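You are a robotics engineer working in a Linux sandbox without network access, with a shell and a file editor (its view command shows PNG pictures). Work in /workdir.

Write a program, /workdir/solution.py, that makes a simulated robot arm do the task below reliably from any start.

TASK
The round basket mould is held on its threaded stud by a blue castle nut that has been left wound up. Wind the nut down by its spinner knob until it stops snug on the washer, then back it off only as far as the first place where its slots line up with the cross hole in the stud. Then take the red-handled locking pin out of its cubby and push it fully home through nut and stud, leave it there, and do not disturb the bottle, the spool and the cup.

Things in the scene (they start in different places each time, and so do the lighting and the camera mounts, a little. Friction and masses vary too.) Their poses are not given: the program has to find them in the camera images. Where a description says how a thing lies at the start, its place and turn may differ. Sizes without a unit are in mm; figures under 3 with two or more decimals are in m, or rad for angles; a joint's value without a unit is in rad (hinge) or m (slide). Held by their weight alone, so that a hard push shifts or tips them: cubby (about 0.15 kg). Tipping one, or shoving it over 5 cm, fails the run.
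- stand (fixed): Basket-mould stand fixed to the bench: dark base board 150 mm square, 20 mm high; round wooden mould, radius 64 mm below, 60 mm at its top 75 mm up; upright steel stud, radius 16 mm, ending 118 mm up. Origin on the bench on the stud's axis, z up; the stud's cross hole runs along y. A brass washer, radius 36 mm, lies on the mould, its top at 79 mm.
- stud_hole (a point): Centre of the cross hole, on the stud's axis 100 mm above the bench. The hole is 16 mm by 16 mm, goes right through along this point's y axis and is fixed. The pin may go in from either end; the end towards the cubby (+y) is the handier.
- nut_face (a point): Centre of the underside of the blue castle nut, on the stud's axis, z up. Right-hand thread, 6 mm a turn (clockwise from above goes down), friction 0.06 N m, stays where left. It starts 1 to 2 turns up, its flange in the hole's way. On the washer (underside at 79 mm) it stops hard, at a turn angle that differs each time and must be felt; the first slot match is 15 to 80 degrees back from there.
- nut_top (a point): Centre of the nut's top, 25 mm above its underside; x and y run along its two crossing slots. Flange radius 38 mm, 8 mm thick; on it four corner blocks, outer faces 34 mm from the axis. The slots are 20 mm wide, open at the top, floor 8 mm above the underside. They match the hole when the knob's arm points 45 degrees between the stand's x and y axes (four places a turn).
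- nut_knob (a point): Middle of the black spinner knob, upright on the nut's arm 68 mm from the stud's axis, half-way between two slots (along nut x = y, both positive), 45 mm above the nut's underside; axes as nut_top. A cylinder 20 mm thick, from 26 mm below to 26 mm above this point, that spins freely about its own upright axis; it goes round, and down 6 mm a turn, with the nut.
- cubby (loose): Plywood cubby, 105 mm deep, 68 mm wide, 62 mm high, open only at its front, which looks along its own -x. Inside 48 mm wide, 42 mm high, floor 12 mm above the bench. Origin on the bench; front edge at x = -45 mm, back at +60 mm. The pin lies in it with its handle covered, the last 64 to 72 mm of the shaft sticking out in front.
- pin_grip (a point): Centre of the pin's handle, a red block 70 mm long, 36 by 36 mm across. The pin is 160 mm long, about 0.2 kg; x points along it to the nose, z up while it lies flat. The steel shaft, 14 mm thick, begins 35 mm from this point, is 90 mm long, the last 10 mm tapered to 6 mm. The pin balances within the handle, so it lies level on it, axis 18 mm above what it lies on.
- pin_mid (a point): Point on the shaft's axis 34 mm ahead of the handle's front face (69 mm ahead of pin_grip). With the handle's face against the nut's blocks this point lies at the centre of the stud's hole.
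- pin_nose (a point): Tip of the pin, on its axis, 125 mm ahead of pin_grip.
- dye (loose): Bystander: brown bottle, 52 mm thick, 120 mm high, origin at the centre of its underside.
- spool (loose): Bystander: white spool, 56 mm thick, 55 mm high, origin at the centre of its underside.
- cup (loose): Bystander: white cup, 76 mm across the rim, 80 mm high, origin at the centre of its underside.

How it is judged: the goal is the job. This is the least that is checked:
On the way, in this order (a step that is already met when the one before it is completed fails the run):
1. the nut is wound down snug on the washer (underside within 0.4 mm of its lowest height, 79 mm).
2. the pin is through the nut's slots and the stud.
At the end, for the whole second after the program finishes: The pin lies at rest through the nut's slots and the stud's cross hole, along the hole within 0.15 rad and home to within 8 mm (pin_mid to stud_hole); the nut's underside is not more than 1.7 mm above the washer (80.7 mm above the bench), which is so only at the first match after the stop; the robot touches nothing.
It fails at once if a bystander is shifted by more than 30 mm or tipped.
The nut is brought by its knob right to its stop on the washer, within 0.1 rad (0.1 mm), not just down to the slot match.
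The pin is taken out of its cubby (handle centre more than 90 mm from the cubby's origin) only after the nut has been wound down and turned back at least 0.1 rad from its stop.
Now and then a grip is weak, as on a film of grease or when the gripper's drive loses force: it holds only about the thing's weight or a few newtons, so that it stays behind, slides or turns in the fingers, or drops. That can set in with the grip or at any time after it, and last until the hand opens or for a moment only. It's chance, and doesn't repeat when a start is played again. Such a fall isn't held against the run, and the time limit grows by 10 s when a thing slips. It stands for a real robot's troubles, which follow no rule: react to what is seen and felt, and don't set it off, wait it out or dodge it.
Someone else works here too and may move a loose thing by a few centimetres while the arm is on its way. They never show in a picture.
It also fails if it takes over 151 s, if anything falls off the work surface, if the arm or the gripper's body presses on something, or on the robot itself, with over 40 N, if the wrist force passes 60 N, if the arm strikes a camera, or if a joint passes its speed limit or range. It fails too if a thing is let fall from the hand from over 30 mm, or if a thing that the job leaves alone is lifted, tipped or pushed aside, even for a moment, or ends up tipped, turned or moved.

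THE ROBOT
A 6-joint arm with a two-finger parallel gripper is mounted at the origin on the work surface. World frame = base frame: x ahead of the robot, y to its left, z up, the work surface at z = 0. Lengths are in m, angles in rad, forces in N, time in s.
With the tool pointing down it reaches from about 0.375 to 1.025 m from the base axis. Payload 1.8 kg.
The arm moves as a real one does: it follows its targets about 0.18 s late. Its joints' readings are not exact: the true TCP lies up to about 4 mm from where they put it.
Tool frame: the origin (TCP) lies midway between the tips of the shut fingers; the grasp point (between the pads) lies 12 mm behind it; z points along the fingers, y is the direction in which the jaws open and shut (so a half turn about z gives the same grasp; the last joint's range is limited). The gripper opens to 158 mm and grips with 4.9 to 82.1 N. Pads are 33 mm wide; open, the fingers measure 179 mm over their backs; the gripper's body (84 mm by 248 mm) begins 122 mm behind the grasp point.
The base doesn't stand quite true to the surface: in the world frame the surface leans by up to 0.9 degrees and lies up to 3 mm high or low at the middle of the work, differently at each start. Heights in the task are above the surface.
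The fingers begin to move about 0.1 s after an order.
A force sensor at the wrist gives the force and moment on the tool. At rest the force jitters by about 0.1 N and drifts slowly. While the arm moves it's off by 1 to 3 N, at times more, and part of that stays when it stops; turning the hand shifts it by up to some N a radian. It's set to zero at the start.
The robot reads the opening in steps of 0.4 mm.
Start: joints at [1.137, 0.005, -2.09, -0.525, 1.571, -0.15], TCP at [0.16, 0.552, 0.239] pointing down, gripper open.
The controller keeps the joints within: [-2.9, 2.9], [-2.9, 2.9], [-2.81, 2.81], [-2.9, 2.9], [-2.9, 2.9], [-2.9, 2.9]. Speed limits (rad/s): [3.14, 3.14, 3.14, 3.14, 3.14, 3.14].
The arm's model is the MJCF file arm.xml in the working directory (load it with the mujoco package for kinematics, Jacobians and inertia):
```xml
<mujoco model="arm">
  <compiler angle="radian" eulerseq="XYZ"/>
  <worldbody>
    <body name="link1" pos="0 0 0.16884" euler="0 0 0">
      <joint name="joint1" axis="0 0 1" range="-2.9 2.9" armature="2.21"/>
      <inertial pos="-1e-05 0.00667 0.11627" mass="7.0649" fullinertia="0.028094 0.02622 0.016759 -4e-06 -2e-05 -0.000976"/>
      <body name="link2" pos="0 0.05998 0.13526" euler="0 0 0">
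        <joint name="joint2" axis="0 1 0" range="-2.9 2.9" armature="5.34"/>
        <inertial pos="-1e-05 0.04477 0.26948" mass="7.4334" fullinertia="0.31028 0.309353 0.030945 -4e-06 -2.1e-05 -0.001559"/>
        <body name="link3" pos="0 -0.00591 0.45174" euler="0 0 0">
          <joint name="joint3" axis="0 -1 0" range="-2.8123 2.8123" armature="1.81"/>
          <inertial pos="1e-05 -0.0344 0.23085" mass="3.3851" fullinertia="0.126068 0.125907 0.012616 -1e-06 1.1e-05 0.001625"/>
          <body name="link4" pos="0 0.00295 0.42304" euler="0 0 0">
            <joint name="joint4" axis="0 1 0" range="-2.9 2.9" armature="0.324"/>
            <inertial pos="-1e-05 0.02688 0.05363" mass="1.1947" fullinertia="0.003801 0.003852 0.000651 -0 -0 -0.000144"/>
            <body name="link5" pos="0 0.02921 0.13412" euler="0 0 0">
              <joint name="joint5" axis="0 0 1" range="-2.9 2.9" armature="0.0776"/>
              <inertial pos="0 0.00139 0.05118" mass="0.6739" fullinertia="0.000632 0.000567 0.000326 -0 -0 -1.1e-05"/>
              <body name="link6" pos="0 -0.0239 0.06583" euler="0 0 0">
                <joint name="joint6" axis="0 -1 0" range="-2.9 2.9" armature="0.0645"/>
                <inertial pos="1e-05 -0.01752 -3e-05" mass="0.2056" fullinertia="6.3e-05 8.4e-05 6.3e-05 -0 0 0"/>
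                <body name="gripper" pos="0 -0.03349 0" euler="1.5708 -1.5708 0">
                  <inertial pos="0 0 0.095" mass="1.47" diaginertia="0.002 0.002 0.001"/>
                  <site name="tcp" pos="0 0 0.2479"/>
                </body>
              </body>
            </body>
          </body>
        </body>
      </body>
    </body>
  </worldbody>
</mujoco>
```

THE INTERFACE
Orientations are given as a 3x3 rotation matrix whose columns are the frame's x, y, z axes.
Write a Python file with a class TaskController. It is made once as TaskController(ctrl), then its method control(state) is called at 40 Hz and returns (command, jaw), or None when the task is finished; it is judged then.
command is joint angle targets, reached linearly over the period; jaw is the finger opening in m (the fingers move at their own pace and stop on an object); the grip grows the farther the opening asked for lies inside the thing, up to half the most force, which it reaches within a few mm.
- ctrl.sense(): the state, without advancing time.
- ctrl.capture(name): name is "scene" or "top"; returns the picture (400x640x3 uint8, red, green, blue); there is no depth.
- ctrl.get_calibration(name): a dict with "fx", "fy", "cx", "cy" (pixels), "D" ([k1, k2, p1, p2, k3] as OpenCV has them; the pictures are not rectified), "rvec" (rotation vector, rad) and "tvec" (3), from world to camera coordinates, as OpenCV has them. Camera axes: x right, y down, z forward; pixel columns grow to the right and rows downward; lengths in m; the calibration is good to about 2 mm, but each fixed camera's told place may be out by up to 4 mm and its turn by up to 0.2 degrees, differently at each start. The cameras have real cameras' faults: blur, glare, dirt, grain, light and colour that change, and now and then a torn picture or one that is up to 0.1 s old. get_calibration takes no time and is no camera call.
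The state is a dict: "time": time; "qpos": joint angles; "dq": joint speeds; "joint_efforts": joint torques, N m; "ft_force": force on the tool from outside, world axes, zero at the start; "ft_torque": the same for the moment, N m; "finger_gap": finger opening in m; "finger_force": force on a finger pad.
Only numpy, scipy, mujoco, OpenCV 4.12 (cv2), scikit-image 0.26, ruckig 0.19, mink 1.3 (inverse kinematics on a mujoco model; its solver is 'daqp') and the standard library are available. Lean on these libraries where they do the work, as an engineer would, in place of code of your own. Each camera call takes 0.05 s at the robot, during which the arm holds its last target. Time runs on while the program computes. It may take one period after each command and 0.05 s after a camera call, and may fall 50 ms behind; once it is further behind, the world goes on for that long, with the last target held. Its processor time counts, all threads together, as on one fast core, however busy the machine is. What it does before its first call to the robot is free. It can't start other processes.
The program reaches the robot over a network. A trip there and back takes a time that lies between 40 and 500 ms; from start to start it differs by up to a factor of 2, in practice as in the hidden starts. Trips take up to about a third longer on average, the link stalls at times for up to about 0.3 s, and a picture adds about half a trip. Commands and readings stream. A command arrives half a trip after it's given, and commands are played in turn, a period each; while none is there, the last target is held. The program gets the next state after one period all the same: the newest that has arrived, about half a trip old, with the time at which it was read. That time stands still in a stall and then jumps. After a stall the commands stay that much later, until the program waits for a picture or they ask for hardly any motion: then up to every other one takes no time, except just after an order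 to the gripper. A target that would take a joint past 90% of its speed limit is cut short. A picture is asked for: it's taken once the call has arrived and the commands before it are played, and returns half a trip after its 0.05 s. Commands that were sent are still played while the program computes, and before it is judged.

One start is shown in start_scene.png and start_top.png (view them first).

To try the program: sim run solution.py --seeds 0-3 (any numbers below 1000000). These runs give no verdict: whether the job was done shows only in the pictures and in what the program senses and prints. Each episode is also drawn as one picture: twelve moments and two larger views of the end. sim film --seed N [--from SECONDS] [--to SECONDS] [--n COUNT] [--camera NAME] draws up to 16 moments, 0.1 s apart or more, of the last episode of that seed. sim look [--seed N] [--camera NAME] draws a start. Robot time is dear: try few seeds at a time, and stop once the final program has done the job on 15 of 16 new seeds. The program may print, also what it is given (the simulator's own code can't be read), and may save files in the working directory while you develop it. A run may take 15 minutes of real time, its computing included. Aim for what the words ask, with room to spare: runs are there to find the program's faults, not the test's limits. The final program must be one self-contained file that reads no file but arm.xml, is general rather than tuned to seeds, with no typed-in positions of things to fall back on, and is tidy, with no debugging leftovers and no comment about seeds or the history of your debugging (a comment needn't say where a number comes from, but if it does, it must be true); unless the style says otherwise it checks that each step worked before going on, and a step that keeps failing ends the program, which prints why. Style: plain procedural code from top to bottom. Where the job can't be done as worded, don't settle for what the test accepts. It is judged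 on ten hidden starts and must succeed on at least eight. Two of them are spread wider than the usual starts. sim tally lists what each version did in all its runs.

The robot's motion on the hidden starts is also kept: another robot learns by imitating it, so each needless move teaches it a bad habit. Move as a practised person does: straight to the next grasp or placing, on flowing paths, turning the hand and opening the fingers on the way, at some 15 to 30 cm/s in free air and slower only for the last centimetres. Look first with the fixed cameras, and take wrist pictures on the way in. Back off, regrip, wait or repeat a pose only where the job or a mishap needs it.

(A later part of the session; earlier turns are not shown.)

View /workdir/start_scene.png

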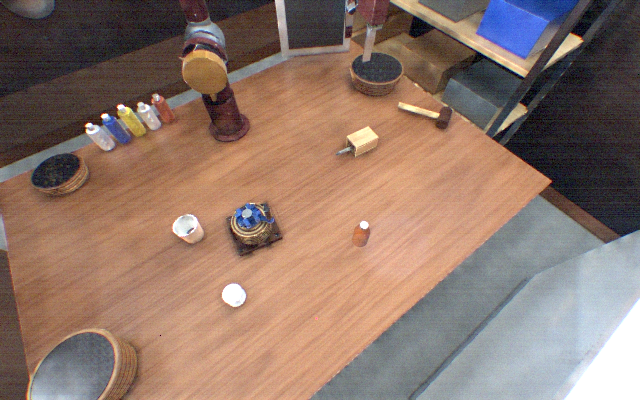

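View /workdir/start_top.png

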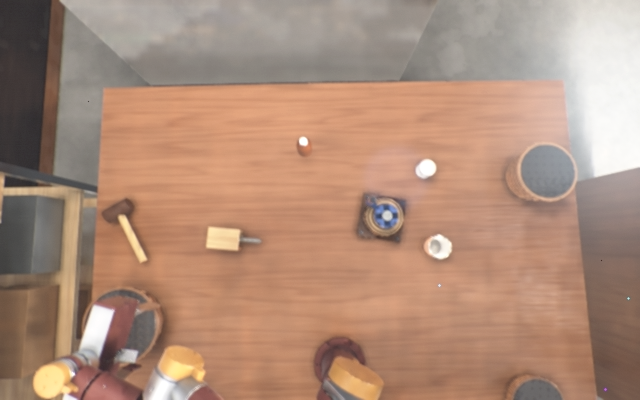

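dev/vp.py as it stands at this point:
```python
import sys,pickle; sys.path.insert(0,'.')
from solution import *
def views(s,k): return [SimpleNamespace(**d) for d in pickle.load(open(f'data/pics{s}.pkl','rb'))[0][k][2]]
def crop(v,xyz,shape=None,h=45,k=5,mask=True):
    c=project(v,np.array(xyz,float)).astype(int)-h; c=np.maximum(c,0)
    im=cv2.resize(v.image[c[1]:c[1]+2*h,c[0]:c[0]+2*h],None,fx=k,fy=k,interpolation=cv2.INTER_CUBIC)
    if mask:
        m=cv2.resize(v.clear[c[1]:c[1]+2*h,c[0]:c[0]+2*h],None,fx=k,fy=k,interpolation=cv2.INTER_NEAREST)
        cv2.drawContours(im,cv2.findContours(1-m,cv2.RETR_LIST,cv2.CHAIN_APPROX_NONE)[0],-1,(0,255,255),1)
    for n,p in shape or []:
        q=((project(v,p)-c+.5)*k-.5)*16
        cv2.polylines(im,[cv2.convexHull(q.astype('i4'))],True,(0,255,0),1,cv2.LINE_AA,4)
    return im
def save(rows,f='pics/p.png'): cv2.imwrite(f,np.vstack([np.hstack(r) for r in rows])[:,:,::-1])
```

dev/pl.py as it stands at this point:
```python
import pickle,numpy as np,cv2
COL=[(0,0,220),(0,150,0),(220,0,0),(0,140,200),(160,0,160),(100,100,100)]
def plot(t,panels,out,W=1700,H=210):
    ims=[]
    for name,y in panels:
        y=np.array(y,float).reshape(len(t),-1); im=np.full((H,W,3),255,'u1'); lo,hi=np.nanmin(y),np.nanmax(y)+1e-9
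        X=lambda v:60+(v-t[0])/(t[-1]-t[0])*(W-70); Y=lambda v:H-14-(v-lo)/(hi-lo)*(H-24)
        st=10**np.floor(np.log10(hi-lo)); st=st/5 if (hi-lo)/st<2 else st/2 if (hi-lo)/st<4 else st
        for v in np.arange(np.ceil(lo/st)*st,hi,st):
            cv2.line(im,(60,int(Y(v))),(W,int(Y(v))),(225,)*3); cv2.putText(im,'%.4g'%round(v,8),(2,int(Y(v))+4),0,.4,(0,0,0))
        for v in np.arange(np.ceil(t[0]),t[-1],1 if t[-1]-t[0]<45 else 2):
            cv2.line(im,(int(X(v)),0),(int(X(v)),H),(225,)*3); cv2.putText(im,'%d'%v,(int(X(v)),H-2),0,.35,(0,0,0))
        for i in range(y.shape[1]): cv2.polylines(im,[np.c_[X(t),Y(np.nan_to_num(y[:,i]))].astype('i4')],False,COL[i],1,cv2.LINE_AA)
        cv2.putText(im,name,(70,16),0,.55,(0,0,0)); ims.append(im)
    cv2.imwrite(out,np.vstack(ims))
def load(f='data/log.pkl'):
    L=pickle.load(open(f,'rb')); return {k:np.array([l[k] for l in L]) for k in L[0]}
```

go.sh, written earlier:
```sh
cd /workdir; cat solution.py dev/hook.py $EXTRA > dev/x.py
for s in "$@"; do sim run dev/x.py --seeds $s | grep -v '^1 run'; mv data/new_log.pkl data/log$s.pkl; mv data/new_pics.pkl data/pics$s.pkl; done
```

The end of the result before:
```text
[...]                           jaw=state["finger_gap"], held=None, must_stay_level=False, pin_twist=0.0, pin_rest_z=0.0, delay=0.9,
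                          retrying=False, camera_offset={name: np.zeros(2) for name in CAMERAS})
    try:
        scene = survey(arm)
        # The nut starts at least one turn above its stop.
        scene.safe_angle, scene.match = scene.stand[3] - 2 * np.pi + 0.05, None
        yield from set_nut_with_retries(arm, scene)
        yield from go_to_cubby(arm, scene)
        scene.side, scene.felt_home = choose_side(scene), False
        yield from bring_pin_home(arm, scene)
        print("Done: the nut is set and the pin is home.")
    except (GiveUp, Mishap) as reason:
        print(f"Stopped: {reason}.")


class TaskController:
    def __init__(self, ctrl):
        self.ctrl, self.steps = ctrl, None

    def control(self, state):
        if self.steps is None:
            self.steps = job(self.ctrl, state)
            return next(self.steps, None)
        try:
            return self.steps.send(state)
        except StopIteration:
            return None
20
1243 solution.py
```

```bash
cd /workdir; grep -o '^def [a-z_]*' solution.py | sort | uniq -d; cat >> dev/fault.py <<'E'
ALL.update(grease=('carry_to_hole',lambda l:True,.03588,9999),blip=('carry_to_hole',lambda l:l['cmd'][2]>.07,.03597,5))
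_ctl2=TaskController.control
def _ctl3(self,state):
    if _F['done']&{'grease','blip'} and .0345<state['finger_gap']<.0366 and _TAG[-1] in('carry_to_hole','push_in','lay_down','recover_pin'): state=dict(state,finger_force=41.)
    return _ctl2(self,state)
TaskController.control=_ctl3
_gtc=go_to_cubby
def go_to_cubby(arm,scene):
    if MOVE: scene.cubby[:3]+=MOVE
    yield from _gtc(arm,scene)
MOVE=None
E
f(){ (cat dev/fault.py; echo "FAULTS={k:ALL[k] for k in '$2'.split()}; MOVE=$3") > dev/f.py; EXTRA=dev/f.py bash dev/go.sh $1; }; f 5 "grease" "[-.03,.025,.15]"; f 7 "blip" "[.035,-.02,-.1]"
```

```text
seed 5: ran (46.51 s, 1.3 s of it while the program computed)
  peaks (forces smoothed over 0.04 s; joint_speed as a share of its limit): {'wrist_N': 32.36, 'joint_speed': 0.39}
  printed:
          find_stand (array([ 0.491 , -0.0454, -0.1528,  5.5311,  0.0873]), array([0.7048, 0.4942], dtype=float32)) cpu 0.30
          find_cubby (array([ 0.5698,  0.2813,  4.6571,  0.111 , -0.0035, -0.028 ]), np.float32(0.8092303)) cpu 0.39
      0.0-  6.2 take_knob peak 4 
      6.2- 17.7 wind_down peak 16 -2.232598393583759
       turns 1.236 true z 86.4 seen z 87.3  centre err [-2.2 -1.7] backoff deg 74.2
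     17.7- 19.8 turn_to peak 33 
      0.0- 20.0 set_nut peak 33 
       match -0.9381577250716058 [ 0.4891 -0.0452 -0.1528 -0.9234  0.0802]
          find_knob -0.8930958968108538 cpu 0.08
          find_cubby (array([ 0.5649,  0.2833,  4.6687,  0.1125, -0.0031,  0.008 ]), np.float32(0.60652983)) cpu 0.13
          find_knob -0.8981553660941713 cpu 0.13
          find_cubby (array([ 0.5682,  0.2814,  4.661 ,  0.1104, -0.0032, -0.0179]), np.float32(0.6422783)) cpu 0.22
     20.0- 22.3 go_to_cubby peak 5 
          choose_side -1.723555888469054 cpu 0.00
          plan_draw (array([0.5819, 0.1816]), np.float64(5.243162916849778), (array([0.5849, 0.1829]), np.float64(5.159629418710532), np.float64(0.11739154088312388))) cpu 0.34
          fit_pin [0.5828 0.1825 0.018  5.1494 0.    ] cpu 0.02
     22.3- 30.5 draw_pin peak 6 [0.5847 0.1834 0.018  5.1596 0.    ]
     30.5- 32.8 take_handle peak 2 
    32.8 INJECT grease
     32.8- 37.8 carry_to_hole peak 5 
     37.8- 42.4 push_in peak 11 (np.float64(0.0021449831372204395), np.True_)
       end tcp [ 0.4767 -0.1273  0.0939 -1.7258] F [-2.  -9.7 -1.3]
          fit_shape (array([ 0.4883, -0.0445, -0.1528, -0.8941,  0.0802, -1.7945,  0.0034]), array([0.3917], dtype=float32)) cpu 0.28
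     42.4- 44.2 leave_pin peak 11 [ 0.4775 -0.1206  0.0949  1.418   0.    ]
    Done: the nut is set and the pin is home.
    slack: [('draw_pin', 27.4)] [('leave_pin', 42.8)] 19
seed 5 drawn, picture: /workdir/pics/film_32_5.png
seed 7: ran (58.58 s, 0.92 s of it while the program computed)
  peaks (forces smoothed over 0.04 s; joint_speed as a share of its limit): {'wrist_N': 34.57, 'joint_speed': 0.28}
  printed:
          find_stand (array([ 0.484 , -0.0061, -0.195 ,  2.8881,  0.0871]), array([0.753, 0.527], dtype=float32)) cpu 0.28
          find_cubby (array([0.4196, 0.3015, 4.4506, 0.113 , 0.003 , 0.0135]), np.float32(0.8029367)) cpu 0.31
      0.0-  6.1 take_knob peak 9 
      6.1- 32.5 wind_down peak 17 -7.854371659001766
       turns 1.710 true z 89.3 seen z 87.1  centre err [0.1 0.7] backoff deg 33.9
     32.5- 34.2 turn_to peak 35 
      0.0- 34.4 set_nut peak 35 
       match -7.263548451957621 [ 0.484  -0.0061 -0.195  -7.2919  0.0796]
          find_knob -7.283648454502758 cpu 0.07
          find_cubby (array([ 0.4187,  0.3035,  4.4597,  0.1137,  0.0018, -0.0029]), np.float32(0.71193683)) cpu 0.13
          find_knob -7.282223656900296 cpu 0.12
          find_cubby (array([ 0.4197,  0.3015,  4.4599,  0.1136,  0.002 , -0.0024]), np.float32(0.75797945)) cpu 0.14
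     34.4- 36.7 go_to_cubby peak 7 
          choose_side 1.3758313454143092 cpu 0.00
          plan_draw (array([0.3985, 0.2099]), np.float64(4.457546821239418), (array([0.4207, 0.1899]), np.float64(4.317423999004102), np.float64(0.15792373765317813))) cpu 0.06
          fit_pin [0.4171 0.1915 0.018  4.3284 0.    ] cpu 0.03
     36.7- 44.5 draw_pin peak 6 [0.4208 0.19   0.018  4.3174 0.    ]
     44.5- 47.4 take_handle peak 3 
    47.9 INJECT blip
     47.4- 48.9 carry_to_hole peak 6 
     48.9- 54.4 push_in peak 10 (np.float64(0.0007834629084787006), np.True_)
       end tcp [0.4996 0.0742 0.0934 1.3781] F [ 0.7  8.  -5.2]
          fit_shape (array([ 0.4844, -0.0058, -0.195 , -7.263 ,  0.0796,  1.3595,  0.0001]), array([0.5086], dtype=float32)) cpu 0.12
     54.4- 56.1 leave_pin peak 17 [0.4981 0.0656 0.0949 4.5174 0.    ]
    Done: the nut is set and the pin is home.
    slack: [('draw_pin', 41.7)] [('take_handle', 47.3)] 2
seed 7 drawn, picture: /workdir/pics/film_33_7.png
```

```bash
cd /workdir; cat > dev/by.py <<'E'
import sys; sys.path.insert(0,'dev')
from vp import *
T=[]
for s in sys.argv[1:]:
    P,E=pickle.load(open(f'data/pics{s}.pkl','rb')); V=views(s,0)
    sc=SimpleNamespace(stand=[e for e in E if e[0]=='find_stand'][0][2][0],cubby=[e for e in E if e[0]=='find_cubby'][0][2][0])
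    b=find_bystanders(V,open_bench(sc)); print(s,[x[0].round(3).tolist() for x in b])
    im=[]
    for v in V:
        i=v.image.copy()
        for xy,r,z in b: cv2.circle(i,project(v,np.r_[xy,z-.01]).astype(int),14,(0,255,0) if z<.1 else (0,255,255))
        im.append(i[80:340,140:540])
    T.append(np.vstack(im))
T+=[T[0]*0]*(-len(T)%4); save([T[i:i+4] for i in range(0,len(T),4)])
E
python dev/by.py 5 7 0 11; python - <<'E'
import sys; sys.path.insert(0,'dev')
from pl import *
for s in (5,7):
    L=load(f'data/log{s}.pkl'); m=L['tag']=='carry_to_hole'; print(np.unique(L['finger_gap'][m]))
E
```

View /workdir/pics/p.png

```text
5 [[0.6, -0.3], [0.532, 0.096], [0.748, 0.132]]
7 [[0.596, -0.356], [0.392, -0.368], [0.78, 0.12]]
0 [[0.604, -0.348], [0.32, -0.336], [0.748, 0.076]]
11 [[0.568, -0.372], [0.416, -0.396], [0.744, 0.076]]
[0.035838]
[0.035838 0.0362  ]
```

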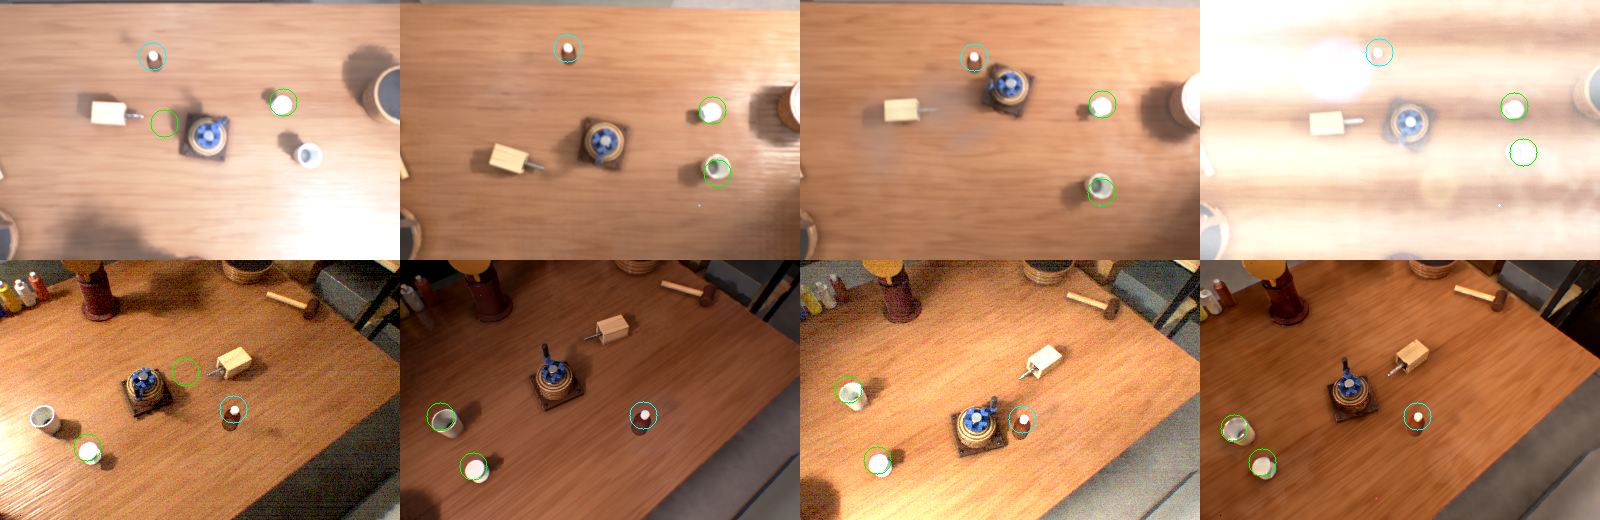

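```bash
cd /workdir && wc -l solution.py && sed -n 1,520p solution.py
```

```bash
cd /workdir && sed -n 520,900p solution.py
```

```bash
cd /workdir && sed -n 900,1300p solution.py; cat dev/by.py dev/ed.py dev/go.sh; ls data pics; sim tally
```

```text
1243 solution.py
"""Winds the castle nut down to its stop, backs it off to the first slot match and pins it.

The job is written as generators: every `yield` sends one command and receives the next state.
A hand pose is (x, y, z, yaw) of the TCP with the fingers pointing down; yaw is the direction of
the tool's x axis, so the jaws close at right angles to it.
"""
from types import SimpleNamespace

import cv2
import mink
import mujoco
import numpy as np
import ruckig
from scipy.ndimage import uniform_filter1d

cv2.setNumThreads(1)

PERIOD = 0.025
CAMERAS = ("top", "scene")

# The parts (m).
THREAD_PITCH = 0.006
NUT_SEAT_Z = 0.079
KNOB_ORBIT = 0.068
HOLE_Z = 0.100
CUBBY_FRONT = 0.045
CUBBY_FLOOR = 0.012
HANDLE_HALF = 0.035
PIN_AXIS_Z = 0.018
PIN_NOSE = 0.125
PIN_SEATED = 0.073      # handle's centre from the stud's axis when its face meets the nut's flange
PIN_SAG = 0.07          # rad; the play in the hole lets the handle hang by this
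MATCH_TOLERANCE = 0.11  # rad; within this the pin's taper brings the slots into line
SEEN_HOME = 0.0045      # the pictures give the pin's depth to a few mm

# The hand (m, m/s, N).
PAD_WIDTH = 0.033
KNOB_GRIP_Z = 0.040       # fingertips above the nut's underside
SHAFT_DEPTH = 0.011       # how far behind the fingertips the shaft's axis is held
HANDLE_DEPTH = 0.008      # the same for the handle
HANDLE_GRIP_BACK = 0.008  # the handle is held behind its centre, which keeps the fingers off the knob
OVER_STAND = 0.185
FREE_SPEED = 0.28
LIFT_SPEED = 0.16
NEAR_SPEED = 0.08
KNOCK_FORCE = 25.0

# Feedback arrives up to a second late. Where a hard stop may come, the target is therefore never
# more than this far ahead of the last reported position, which bounds the force on the stop.
WIND_LEAD = 0.017
PUSH_LEAD = 0.023

# The part of the bench that is searched, as a grid.
CELL = 0.004
GRID = np.dstack(np.meshgrid(np.arange(0.24, 0.96, CELL), np.arange(-0.52, 0.64, CELL), indexing="ij"))

MODEL = mujoco.MjModel.from_xml_path("arm.xml")
KINEMATICS = mink.Configuration(MODEL)
TCP_TASK = mink.FrameTask("tcp", "site", position_cost=1.0, orientation_cost=0.3)


class Mishap(Exception):
    """A step went wrong and may be tried again."""


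class GiveUp(Exception):
    """The job cannot be finished."""


def unit(angle):
    return np.array([np.cos(angle), np.sin(angle)])


def bearing(vector):
    return np.arctan2(vector[1], vector[0])


def turn(angle):
    c, s = np.cos(angle), np.sin(angle)
    return np.array([[c, -s], [s, c]])


def wrap(angle, period=2 * np.pi):
    return (angle + period / 2) % period - period / 2


def at_height(xy, z):
    xy = np.asarray(xy, float)
    return np.concatenate([xy, np.full(xy.shape[:-1] + (1,), z)], axis=-1)


# ---------------------------------------------------------------- pictures

def make_view(image, cal, offset=(0.0, 0.0)):
    """`offset` is how far from their true place this camera sees things."""
    rot = cv2.Rodrigues(np.asarray(cal["rvec"], float))[0]
    return SimpleNamespace(image=image, cal=cal, rot=rot, eye=-rot.T @ cal["tvec"], offset=at_height(offset, 0),
                           clear=np.ones(image.shape[:2], np.uint8))


def project(view, points):
    """Pixels of world points (cv2.projectPoints is too slow for whole grids)."""
    cal = view.cal
    p = (points + view.offset) @ view.rot.T + cal["tvec"]
    x, y = p[..., 0] / p[..., 2], p[..., 1] / p[..., 2]
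    k1, k2, p1, p2, k3 = cal["D"]
    r = x * x + y * y
    radial = 1 + r * (k1 + r * (k2 + r * k3))
    u = cal["fx"] * (x * radial + 2 * p1 * x * y + p2 * (r + 2 * x * x)) + cal["cx"]
    v = cal["fy"] * (y * radial + 2 * p2 * x * y + p1 * (r + 2 * y * y)) + cal["cy"]
    return np.stack([u, v], axis=-1)


def masked(view, solids):
    """The view with the outlines of these point sets left out."""
    clear = view.clear.copy()
    for points in solids:
        cv2.fillConvexPoly(clear, cv2.convexHull(project(view, points).round().astype(np.int32)), 0)
    return SimpleNamespace(**{**vars(view), "clear": clear})


def without_robot(view, arm):
    KINEMATICS.update(arm.q)
    cube = np.array([[x, y, z] for x in (-1, 1) for y in (-1, 1) for z in (-1, 1)])
    joints = KINEMATICS.data.xpos[2:]
    solids = [np.vstack([a + size * cube, b + size * cube])
              for a, b, size in zip(joints, joints[1:], (0.08, 0.07, 0.05, 0.045, 0.04))]
    boxes = [((0, 0, -0.185), (0.044, 0.126, 0.052)), ((-0.065, 0, -0.165), (0.028, 0.022, 0.022))]
    boxes += [((0, side * (arm.jaw / 2 + 0.007), -0.067), (0.019, 0.009, 0.070)) for side in (-1, 1)]
    solids += [arm.pose[:3] + (centre + cube * size) @ hand_rotation(arm.pose[3]).T for centre, size in boxes]
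    return masked(view, solids)


def look(arm, *cameras):
    views = [make_view(arm.ctrl.capture(name), arm.ctrl.get_calibration(name), arm.camera_offset[name]) for name in cameras]
    return [without_robot(view, arm) for view in views]


def plan_view(view, z):
    """The picture laid on the grid at height z, as log colour relative to the bench around."""
    pixels = project(view, at_height(GRID, z)).astype(np.float32)
    flat = cv2.remap(view.image, pixels, None, cv2.INTER_LINEAR, borderMode=cv2.BORDER_REPLICATE)
    bench = cv2.medianBlur(cv2.resize(flat, None, fx=0.25, fy=0.25, interpolation=cv2.INTER_AREA), 15)
    bench = cv2.resize(bench, flat.shape[1::-1]).astype(np.float32)
    clear = cv2.remap(view.clear, pixels, None, cv2.INTER_NEAREST)
    return np.log((flat + np.float32(20)) / (bench + 20)) * clear[..., None]


def sample(channel, points):
    cells = ((points - GRID[0, 0]) / CELL)[None, :, ::-1].astype(np.float32)
    return cv2.remap(channel, cells, None, cv2.INTER_LINEAR)[0]


def spots(channel, radius):
    """How well each place on the grid fits a round spot of this radius."""
    sigma = 0.6 * radius / CELL
    return cv2.GaussianBlur(channel, (0, 0), sigma) - cv2.GaussianBlur(channel, (0, 0), 2 * sigma)


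def bars(channel, yaw, x0, x1, half_width, rim):
    """Contrast of a turned rectangle to the rim around it, for each place on the grid."""
    reach = int((max(-x0, x1) + rim) / CELL) + 4
    local = np.dstack(np.mgrid[-reach:reach + 1, -reach:reach + 1]) * CELL @ turn(yaw)
    outside = np.maximum(np.abs(local[..., 0] - (x0 + x1) / 2) - (x1 - x0) / 2, np.abs(local[..., 1]) - half_width)
    inner, around = (outside < 0) & (outside > -rim), (outside >= 0) & (outside < rim)
    return np.maximum(cv2.filter2D(channel, -1, (inner / inner.sum() - around / around.sum()).astype(np.float32)), 0)


def agree(scores):
    """Joins the cameras' scores so that what all of them see counts most."""
    return sum(np.sqrt(np.maximum(s, 0) / (s.std() + 1e-9)) for s in scores)


def distance_from(xy):
    return np.linalg.norm(GRID - xy, axis=2)


def best_cell(score):
    return GRID[np.unravel_index(np.argmax(score), score.shape)].copy()


# ---------------------------------------------------------------- shapes
# A shape is a list of (colour group, points) from back to front; each is drawn as its convex outline.

CIRCLE = unit(np.linspace(0, 2 * np.pi, 20, endpoint=False)).T


def disc(xy, radius, z):
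    return at_height(xy + radius * CIRCLE, z)


def rectangle(xy, yaw, x0, x1, y0, y1):
    return xy + np.array([[x0, y0], [x1, y0], [x1, y1], [x0, y1]]) @ turn(yaw).T


def prism(outline, z0, z1):
    return np.vstack([at_height(outline, z0), at_height(outline, z1)])


def block(name, corners, z0, z1, eye):
    """The faces of an upright block that look towards the eye."""
    faces = []
    for i in range(4):
        edge = corners[[i, (i + 1) % 4]]
        along, to_eye = edge[1] - edge[0], eye[:2] - edge[0]
        if along[1] * to_eye[0] - along[0] * to_eye[1] > 0:
            faces.append((f"{name} side {i}", prism(edge, z0, z1)))
    return faces + [(f"{name} top", at_height(corners, z1))]


def shaft(nose, axis, length):
    """The front `length` of the pin's shaft; `axis` is the unit vector towards the nose."""
    side = np.array([-axis[1], axis[0], 0]) / np.linalg.norm(axis[:2])
    ring = CIRCLE[::2] @ np.array([side, np.cross(axis, side)])
    return "shaft", np.vstack([nose + 0.003 * ring, nose - 0.010 * axis + 0.007 * ring, nose - length * axis + 0.007 * ring])


def stand_shape(pose, eye):
    """pose: x, y, yaw of the board, direction of the knob's arm, height of the nut's underside."""
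    xy, (yaw, crank, z) = pose[:2], pose[2:]
    knob = xy + KNOB_ORBIT * unit(crank)
    lugs = [rectangle(xy, crank + (2 * k - 1) * np.pi / 4, *limits) for k in range(4)
            for limits in ((0.014, 0.034, 0.010, 0.021), (0.010, 0.021, 0.014, 0.034))]
    shape = block("board", rectangle(xy, yaw, -0.075, 0.075, -0.075, 0.075), 0, 0.020, eye)
    shape += [("bolt", disc(c, 0.006, 0.022)) for c in rectangle(xy, yaw, -0.060, 0.060, -0.060, 0.060)]
    shape.append(("mould", np.vstack([disc(xy, 0.064, 0.020), disc(xy, 0.060, 0.075)])))
    shape += [(f"ring {r}", disc(xy, r, 0.075)) for r in (0.060, 0.054, 0.050, 0.044)]
    shape.append(("washer", disc(xy, 0.037, NUT_SEAT_Z)))
    shape.append(("nut", prism(xy + 0.038 * CIRCLE, z, z + 0.008)))
    shape.append(("crank", prism(rectangle(xy, crank, 0.030, KNOB_ORBIT, -0.008, 0.008), z + 0.010, z + 0.018)))
    shape.append(("crank", prism(knob + 0.013 * CIRCLE, z + 0.010, z + 0.018)))
    shape += [("nut", prism(lug, z + 0.008, z + 0.025)) for lug in lugs]
    shape += [("nut top", at_height(lug, z + 0.025)) for lug in lugs]
    shape.append(("stud top", disc(xy, 0.016, 0.118)))
    shape.append(("knob", prism(knob + 0.010 * CIRCLE, z + 0.019, z + 0.071)))
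    shape.append(("knob top", disc(knob, 0.010, z + 0.071)))
    return shape


def cubby_shape(pose, eye):
    """pose: x, y, direction of the opening; the pin's nose ahead of and beside the origin; the pin's skew."""
    xy, (facing, ahead, beside, skew) = pose[:2], pose[2:]
    box = block("cubby", rectangle(xy, facing, -0.060, CUBBY_FRONT, -0.034, 0.034), 0, 0.062, eye)
    mouth = rectangle(xy, facing, CUBBY_FRONT, CUBBY_FRONT, -0.024, 0.024)
    nose = at_height(xy + turn(facing) @ [ahead, beside], CUBBY_FLOOR + PIN_AXIS_Z)
    steel = shaft(nose, at_height(unit(facing + skew), 0), ahead - CUBBY_FRONT + 0.010)
    if (eye[:2] - mouth[0]) @ unit(facing) < 0:
        return [steel] + box
    return box[:-1] + [("mouth", prism(mouth, CUBBY_FLOOR, 0.054)), steel, box[-1]]


def pin_axis(pin):
    return np.r_[np.cos(pin[4]) * unit(pin[3]), np.sin(pin[4])]


def resting_height(pin):
    """Height of the handle's centre when the handle, at the pin's rise, touches the bench."""
    return PIN_AXIS_Z * np.cos(pin[4]) + HANDLE_HALF * abs(np.sin(pin[4]))


def pin_shape(pose, eye):
    """pose: x, y, z of the handle's centre, heading and rise of the nose."""
    axis, side = pin_axis(pose), at_height(unit(pose[3] + np.pi / 2), 0)
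    frame = np.array([axis, side, np.cross(axis, side)])
    outline = rectangle(np.zeros(2), 0, -HANDLE_HALF, HANDLE_HALF, -0.018, 0.018)
    faces = block("handle", outline, -0.018, 0.018, frame @ (eye - pose[:3]))
    handle = [(name, pose[:3] + points @ frame) for name, points in faces]
    steel = [shaft(pose[:3] + PIN_NOSE * axis, axis, PIN_NOSE - HANDLE_HALF)]
    return handle + steel if (eye - pose[:3]) @ axis > HANDLE_HALF else steel + handle


def pinned_shape(pose, eye):
    """pose: as for the stand, then the direction of the handle from the stud and how far the pin is from home."""
    xy, (side, short) = pose[:2], pose[5:]
    pin = np.r_[xy + (PIN_SEATED + short) * unit(side), HOLE_Z - PIN_SEATED * PIN_SAG, side + np.pi, PIN_SAG]
    stand, parts = stand_shape(pose[:5], eye), pin_shape(pin, eye)
    steel = [part for part in parts if part[0] == "shaft"]
    handle = [part for part in parts if part[0] != "shaft"]
    lugs = next(i for i, (name, _) in enumerate(stand) if name == "crank")
    if (eye[:2] - xy) @ unit(side) > HANDLE_HALF:
        return stand[:lugs] + steel + stand[lugs:-2] + handle + stand[-2:]
    return stand[:lugs] + handle + steel + stand[lugs:]


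# ---------------------------------------------------------------- fitting shapes to pictures

SUBPIXELS = 3


def band_pass(layers, blur):
    return cv2.GaussianBlur(layers, (0, 0), blur) - cv2.GaussianBlur(layers, (0, 0), 2.5)


def cut_patch(view, shape):
    """The fine detail of the picture around a shape; leaving out the rest removes glare and soft shadows."""
    pixels = project(view, np.vstack([points for _, points in shape]))
    size = np.array(view.image.shape[1::-1])
    low = np.clip(pixels.min(0).astype(int) - 6, 0, size - 12)
    high = np.clip(pixels.max(0).astype(int) + 8, low + 12, size)
    window = np.s_[low[1]:high[1], low[0]:high[0]]
    clear = cv2.erode(view.clear[window], np.ones((3, 3), np.uint8)).astype(np.float32)
    rows, cols = np.indices(np.array(clear.shape) * SUBPIXELS) // SUBPIXELS
    detail = band_pass(view.image[window].astype(np.float32), 0.6) * clear[..., None]
    return SimpleNamespace(view=view, corner=low, size=clear.shape, owner=rows * clear.shape[1] + cols, blur=1.2,
                           clear=clear.reshape(-1, 1), weight=clear.reshape(-1, 1), detail=detail.reshape(-1, 3))


def misfit(patch, shape_of, pose):
    """What is left of the patch's detail once the shape is drawn over it in the best-fitting colours."""
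    shape = shape_of(pose, patch.view.eye)
    pixels = project(patch.view, np.vstack([points for _, points in shape])) - patch.corner
    pixels = np.round(((pixels + 0.5) * SUBPIXELS - 0.5) * 16).astype(np.int32)
    canvas, groups, start = np.zeros(patch.owner.shape, np.uint8), {}, 0
    for name, points in shape:
        outline = cv2.convexHull(pixels[start:start + len(points)])
        cv2.fillConvexPoly(canvas, outline, groups.setdefault(name, len(groups) + 1), cv2.LINE_8, 4)
        start += len(points)
    n = len(groups) + 1
    cover = np.bincount((patch.owner * n + canvas).ravel(), minlength=len(patch.detail) * n)
    cover = cover.astype(np.float32).reshape(*patch.size, n) / SUBPIXELS ** 2
    layers = band_pass(cover, patch.blur).reshape(-1, n)[:, 1:] * patch.clear
    weighted = layers * patch.weight ** 2
    colours = np.linalg.solve(weighted.T @ layers + 0.02 * np.eye(n - 1, dtype=np.float32), weighted.T @ patch.detail)
    return patch.detail - layers @ colours


def explained(patch, shape_of, pose):
    """Share of the patch's detail that the shape accounts for."""
    return 1 - (np.sum(misfit(patch, shape_of, pose) ** 2) + 1) / (np.sum(patch.detail ** 2) + 1)


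def best_guess(views, shape_of, guesses):
    patches = [cut_patch(view, [part for g in guesses for part in shape_of(g, view.eye)]) for view in views]
    return max(guesses, key=lambda g: sum(explained(patch, shape_of, g) for patch in patches))


def fit_shape(views, shape_of, guess, step, slack, tie=0.01):
    """Robust Gauss-Newton fit of a pose to the views. `step` moves the picture by about a pixel and
    `slack` is how far the guess may be out (0: held). As the calibrations are not exact, each view has
    its own x and y, expected to lie within `tie` of the others.
    Returns the pose, each view's x and y, and the share of each view's detail that is explained."""
    guess, step, slack = np.array(guess), np.array(step), np.array(slack)
    patches = [cut_patch(view, shape_of(guess, view.eye)) for view in views]
    own = 2 * len(views)
    index = [np.r_[2 * k, 2 * k + 1, own + np.arange(len(guess) - 2)] for k in range(len(views))]
    free = np.flatnonzero(slack)
    stiffness = (step / np.where(slack, slack, step)) ** 2
    prior = np.diag(np.r_[np.tile(stiffness[:2], len(views)), stiffness[2:]])
    prior[:own, :own] += np.kron(np.eye(len(views)) - 1 / len(views), np.eye(2)) * (step[0] / tie) ** 2
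    x = np.zeros(len(prior))
    for done in range(8):
        normal, slope = prior.copy(), prior @ x
        for patch, mine in zip(patches, index):
            pose = guess + x[mine] * step
            left = misfit(patch, shape_of, pose)
            noise = left.T @ left / (patch.clear.sum() + 1) + 0.3 * np.eye(3)
            whiten = np.linalg.cholesky(np.linalg.inv(noise))
            change = [misfit(patch, shape_of, pose + d) - misfit(patch, shape_of, pose - d) for d in 0.4 * np.diag(step)[free]]
            patch.weight = patch.clear / np.sqrt(1 + np.sum((left @ whiten) ** 2, 1, keepdims=True) / 9).astype(np.float32)
            jacobian = np.array([(c @ whiten * patch.weight).ravel() / 0.8 for c in change])
            normal[np.ix_(mine[free], mine[free])] += 0.1 * jacobian @ jacobian.T
            slope[mine[free]] += 0.1 * jacobian @ (left @ whiten * patch.weight).ravel()
            if done == 1:
                patch.blur = max((0.8, 1.05, 1.35), key=lambda b: explained(SimpleNamespace(**{**vars(patch), "blur": b}), shape_of, pose))
        move = np.clip(-1.3 * np.linalg.solve(normal, slope), -1.5, 1.5)
        x += move
        if done > 1 and np.abs(move).max() < 0.08:
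            break
    poses = np.array([guess + x[mine] * step for mine in index])
    return poses.mean(0), poses[:, :2], np.array([explained(patch, shape_of, p) for patch, p in zip(patches, poses)])


# ---------------------------------------------------------------- finding the things

STAND_STEP = [0.003, 0.003, 0.04, 0.05, 0.004]


def find_stand(views):
    """The board is square; its side that lies nearest to the robot's y axis is taken for the hole's direction."""
    blue = [plan[..., 2] - plan[..., 0] for plan in (plan_view(view, 0.100) for view in views)]
    xy = best_cell(agree([spots(b, 0.035) for b in blue]))
    crank = max(np.radians(np.arange(0, 360, 5)),
                key=lambda a: sum(sample(b, xy + np.outer([0.052, 0.060, 0.068], unit(a))).sum() for b in blue))
    xy = xy - 0.002 * unit(crank)
    guesses = [np.r_[xy, yaw, crank, NUT_SEAT_Z + 1.5 * THREAD_PITCH] for yaw in np.radians(np.arange(-40, 41, 10))]
    return fit_shape(views, stand_shape, best_guess(views, stand_shape, guesses), STAND_STEP, [0.05, 0.05, 1, 1, 0.01])


def find_knob(views, stand, spread):
    """Direction of the knob's arm, searched within `spread` of where it was last."""
    guesses = [stand + [0, 0, 0, a, 0] for a in np.arange(-spread, spread + 0.01, 0.1)]
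    pose, _, share = fit_shape(views, stand_shape, best_guess(views, stand_shape, guesses), STAND_STEP, [0.003, 0.003, 0, 1, 0])
    if share.max() < 0.25:
        raise Mishap("the nut is not to be seen")
    return pose[3]


def find_cubby(views, allowed, facings):
    roofs = [plan_view(view, 0.062) for view in views]
    shafts = [plan_view(view, CUBBY_FLOOR + PIN_AXIS_Z) for view in views]
    pale = sum(c / c.std() for c in (np.maximum(3 * plan[..., 1] - 2 * plan[..., 0], 0) for plan in roofs))
    grey = sum(c / c.std() for c in (plan[..., 2] - plan[..., 0] for plan in shafts))
    scores = [allowed * bars(pale, facing, -0.060, CUBBY_FRONT, 0.034, 0.016) ** 2 * bars(grey, facing, 0.055, 0.112, 0.008, 0.010)
              for facing in facings]
    best = np.argmax([score.max() for score in scores])
    guess = np.r_[best_cell(scores[best]), facings[best], CUBBY_FRONT + 0.068, 0, 0]
    shifts = [np.r_[turn(guess[2]) @ [a, b], 0, 0, 0, 0] for a in (-0.008, 0, 0.008) for b in (-0.006, 0, 0.006)]
    return fit_cubby(views, best_guess(views, cubby_shape, [guess + shift for shift in shifts]))


def fit_cubby(views, guess):
    pose, _, share = fit_shape(views, cubby_shape, guess, [0.003, 0.003, 0.05, 0.003, 0.003, 0.08], [0.05, 0.05, 1, 0.003, 0.003, 0.02])
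    return pose, share.max()


def redness(view, z):
    plan = plan_view(view, z)
    return np.maximum(plan[..., 0] - plan[..., 1], 0)


def handle_shows(view, pin):
    """Whether the front of the handle's top is red; None if it is hidden."""
    z = pin[2] + PIN_AXIS_Z
    points = rectangle(pin[:2], pin[3], 0.010, 0.026, -0.008, 0.008)
    u, v = project(view, at_height(points, z)).round().astype(int).T
    seen = view.clear[v, u] > 0
    return bool(sample(redness(view, z), points)[seen].mean() > 0.08) if seen.any() else None


def without_fixtures(views, scene, pin_xy):
    """The views without the cubby and the stand, whose edges would pass for a shaft."""
    xy, yaw = scene.stand[:2], scene.stand[2]
    solids = [prism(rectangle(scene.cubby[:2], scene.cubby[2], -0.063, CUBBY_FRONT + 0.002, -0.037, 0.037), 0, 0.064)]
    if np.linalg.norm(pin_xy - xy) > 0.090:
        solids += [prism(rectangle(xy, yaw, -0.078, 0.078, -0.078, 0.078), 0, 0.020), prism(xy + 0.066 * CIRCLE, 0.020, 0.085)]
    return [masked(view, solids) for view in views]


def fit_pin(views, guess, level):
    """A `level` pin keeps the height and rise of the guess."""
    slack = [0.05, 0.05, 0, 1, 0] if level else [0.05, 0.05, 0.02, 1, 0.3]
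    return fit_shape(views, pin_shape, guess, [0.003, 0.003, 0.004, 0.04, 0.06], slack, tie=0.002)[0]


def find_pin(views, scene):
    """The pin by its red handle, wherever it has come to lie; None if no handle shows."""
    allowed = np.min([distance_from(xy) for xy, _, _ in scene.bystanders], axis=0) > 0.045
    heights = np.arange(0.035, 0.125, 0.015)
    red = [[spots(redness(view, z), 0.022) * allowed for view in views] for z in heights]
    joint = [np.min(pair, axis=0) + 0.2 * np.max(pair, axis=0) for pair in red]
    best = np.argmax([score.max() * (1 - z) for score, z in zip(joint, heights)])
    if joint[best].max() < 0.03:
        return None
    xy, facing = best_cell(joint[best]), scene.cubby[2]
    views = without_fixtures(views, scene, xy)
    ahead, beside = (xy - scene.cubby[:2]) @ turn(facing)
    if 0 < ahead < CUBBY_FRONT + HANDLE_HALF and abs(beside) < 0.025:
        rows = [[np.r_[scene.cubby[:2] + turn(facing) @ [a, b], PIN_AXIS_Z + 0.005, facing + 8 * b, 0]
                 for a in np.arange(0.010, 0.086, 0.007)] for b in (-0.005, 0, 0.005)]
        return best_guess(views, pin_shape, [fit_pin(views, best_guess(views, pin_shape, row), level=True) for row in rows])
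    z = max(heights[best] - 0.017, PIN_AXIS_Z)
    heading = best_guess(views, pin_shape, [np.r_[xy, z, a, 0] for a in np.radians(np.arange(0, 360, 10))])[3]
    fits = []
    for way in (heading, heading + np.pi):
        guesses = [np.r_[xy + d * unit(way), z + 0.02 * rise, way + a, rise]
                   for d in (-0.008, 0, 0.008) for a in (-0.08, 0.08) for rise in (-0.2, 0, 0.25, 0.5)]
        fits.append(fit_pin(views, best_guess(views, pin_shape, guesses), level=False))
    pin = best_guess(views, pin_shape, [p for p in fits if p[2] + PIN_NOSE * np.sin(p[4]) > -0.015] or fits)
    shaft_xy = pin[:2] + np.outer([0.040, 0.080, 0.120], unit(pin[3]))
    if pin[2] < PIN_AXIS_Z + 0.010 and abs(pin[4]) < 0.17 and box_distance(shaft_xy, scene.stand[:2], scene.stand[2], 0.075).min() > 0:
        return fit_pin(views, np.r_[pin[:2], PIN_AXIS_Z, pin[3], 0], level=True)
    pin[2] = max(pin[2], resting_height(pin))
    return pin


def find_laid_pin(views, scene, expected):
    """The pin near where the hand has laid it; None if it is not there. It may have slid along its axis in the grip."""
    bare = without_fixtures(views, scene, expected[:2])
    guesses = [expected + np.r_[d * unit(expected[3]), 0, 0, 0] for d in np.arange(-0.045, 0.021, 0.005)]
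    pin = fit_pin(bare, best_guess(bare, pin_shape, guesses), level=True)
    along, beside = (pin - expected)[:2] @ turn(expected[3])
    skew = abs(pin[3] - expected[3])
    if skew > 0.15 or abs(beside) > 0.009 or handle_shows(views[0], pin) is False:
        return None
    # Within a small skew the hand knows the pin's line better than the camera does.
    return pin if skew > 0.06 else expected + np.r_[along * unit(expected[3]), 0, 0, 0]


def find_depth(views, scene):
    """How far the pin in the hole is from home; None if it is not there."""
    guess = best_guess(views, pinned_shape, [np.r_[scene.stand, scene.side, short] for short in np.arange(0, 0.056, 0.005)])
    pose, _, share = fit_shape(views, pinned_shape, guess, STAND_STEP + [0.04, 0.003], [0.003, 0.003, 0, 0.1, 0, 0.03, 0.05])
    bare = [explained(cut_patch(view, pinned_shape(pose, view.eye)), stand_shape, pose[:5]) for view in views]
    red = [handle_shows(view, pin_in_hole(scene, pose[6])) for view in views]
    return pose[6] if max(share - bare) > 0.02 and False not in red else None


def find_bystanders(views, allowed):
    """(place, radius, height) of the cup, the spool and the bottle, found by their white tops."""
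    low = agree([spots(plan_view(view, 0.062)[..., 2], 0.032) for view in views])
    high = agree([spots(plan_view(view, 0.120)[..., 2], 0.014) for view in views])
    found = []
    for score, radius, height in ((low, 0.040, 0.080), (low, 0.040, 0.080), (high, 0.026, 0.120)):
        found.append((best_cell(score * allowed), radius, height))
        allowed = allowed & (distance_from(found[-1][0]) > 0.065)
    return found


def survey(arm):
    """Finds everything on the bench, and how far apart the two cameras see it."""
    for attempt in range(4):
        views = look(arm, *CAMERAS)
        stand, seen_at, share = find_stand(views)
        if share.min() > 0.3 and np.linalg.norm(seen_at[0] - seen_at[1]) < 0.022:
            offsets = seen_at - stand[:2]
        elif attempt > 0 and share.max() > 0.35:
            stand, offsets = find_stand([views[np.argmax(share)]])[0], np.zeros((2, 2))
        else:
            continue
        cubby, share = find_cubby(views, distance_from(stand[:2]) > 0.15, np.radians(np.arange(0, 360, 12)))
```

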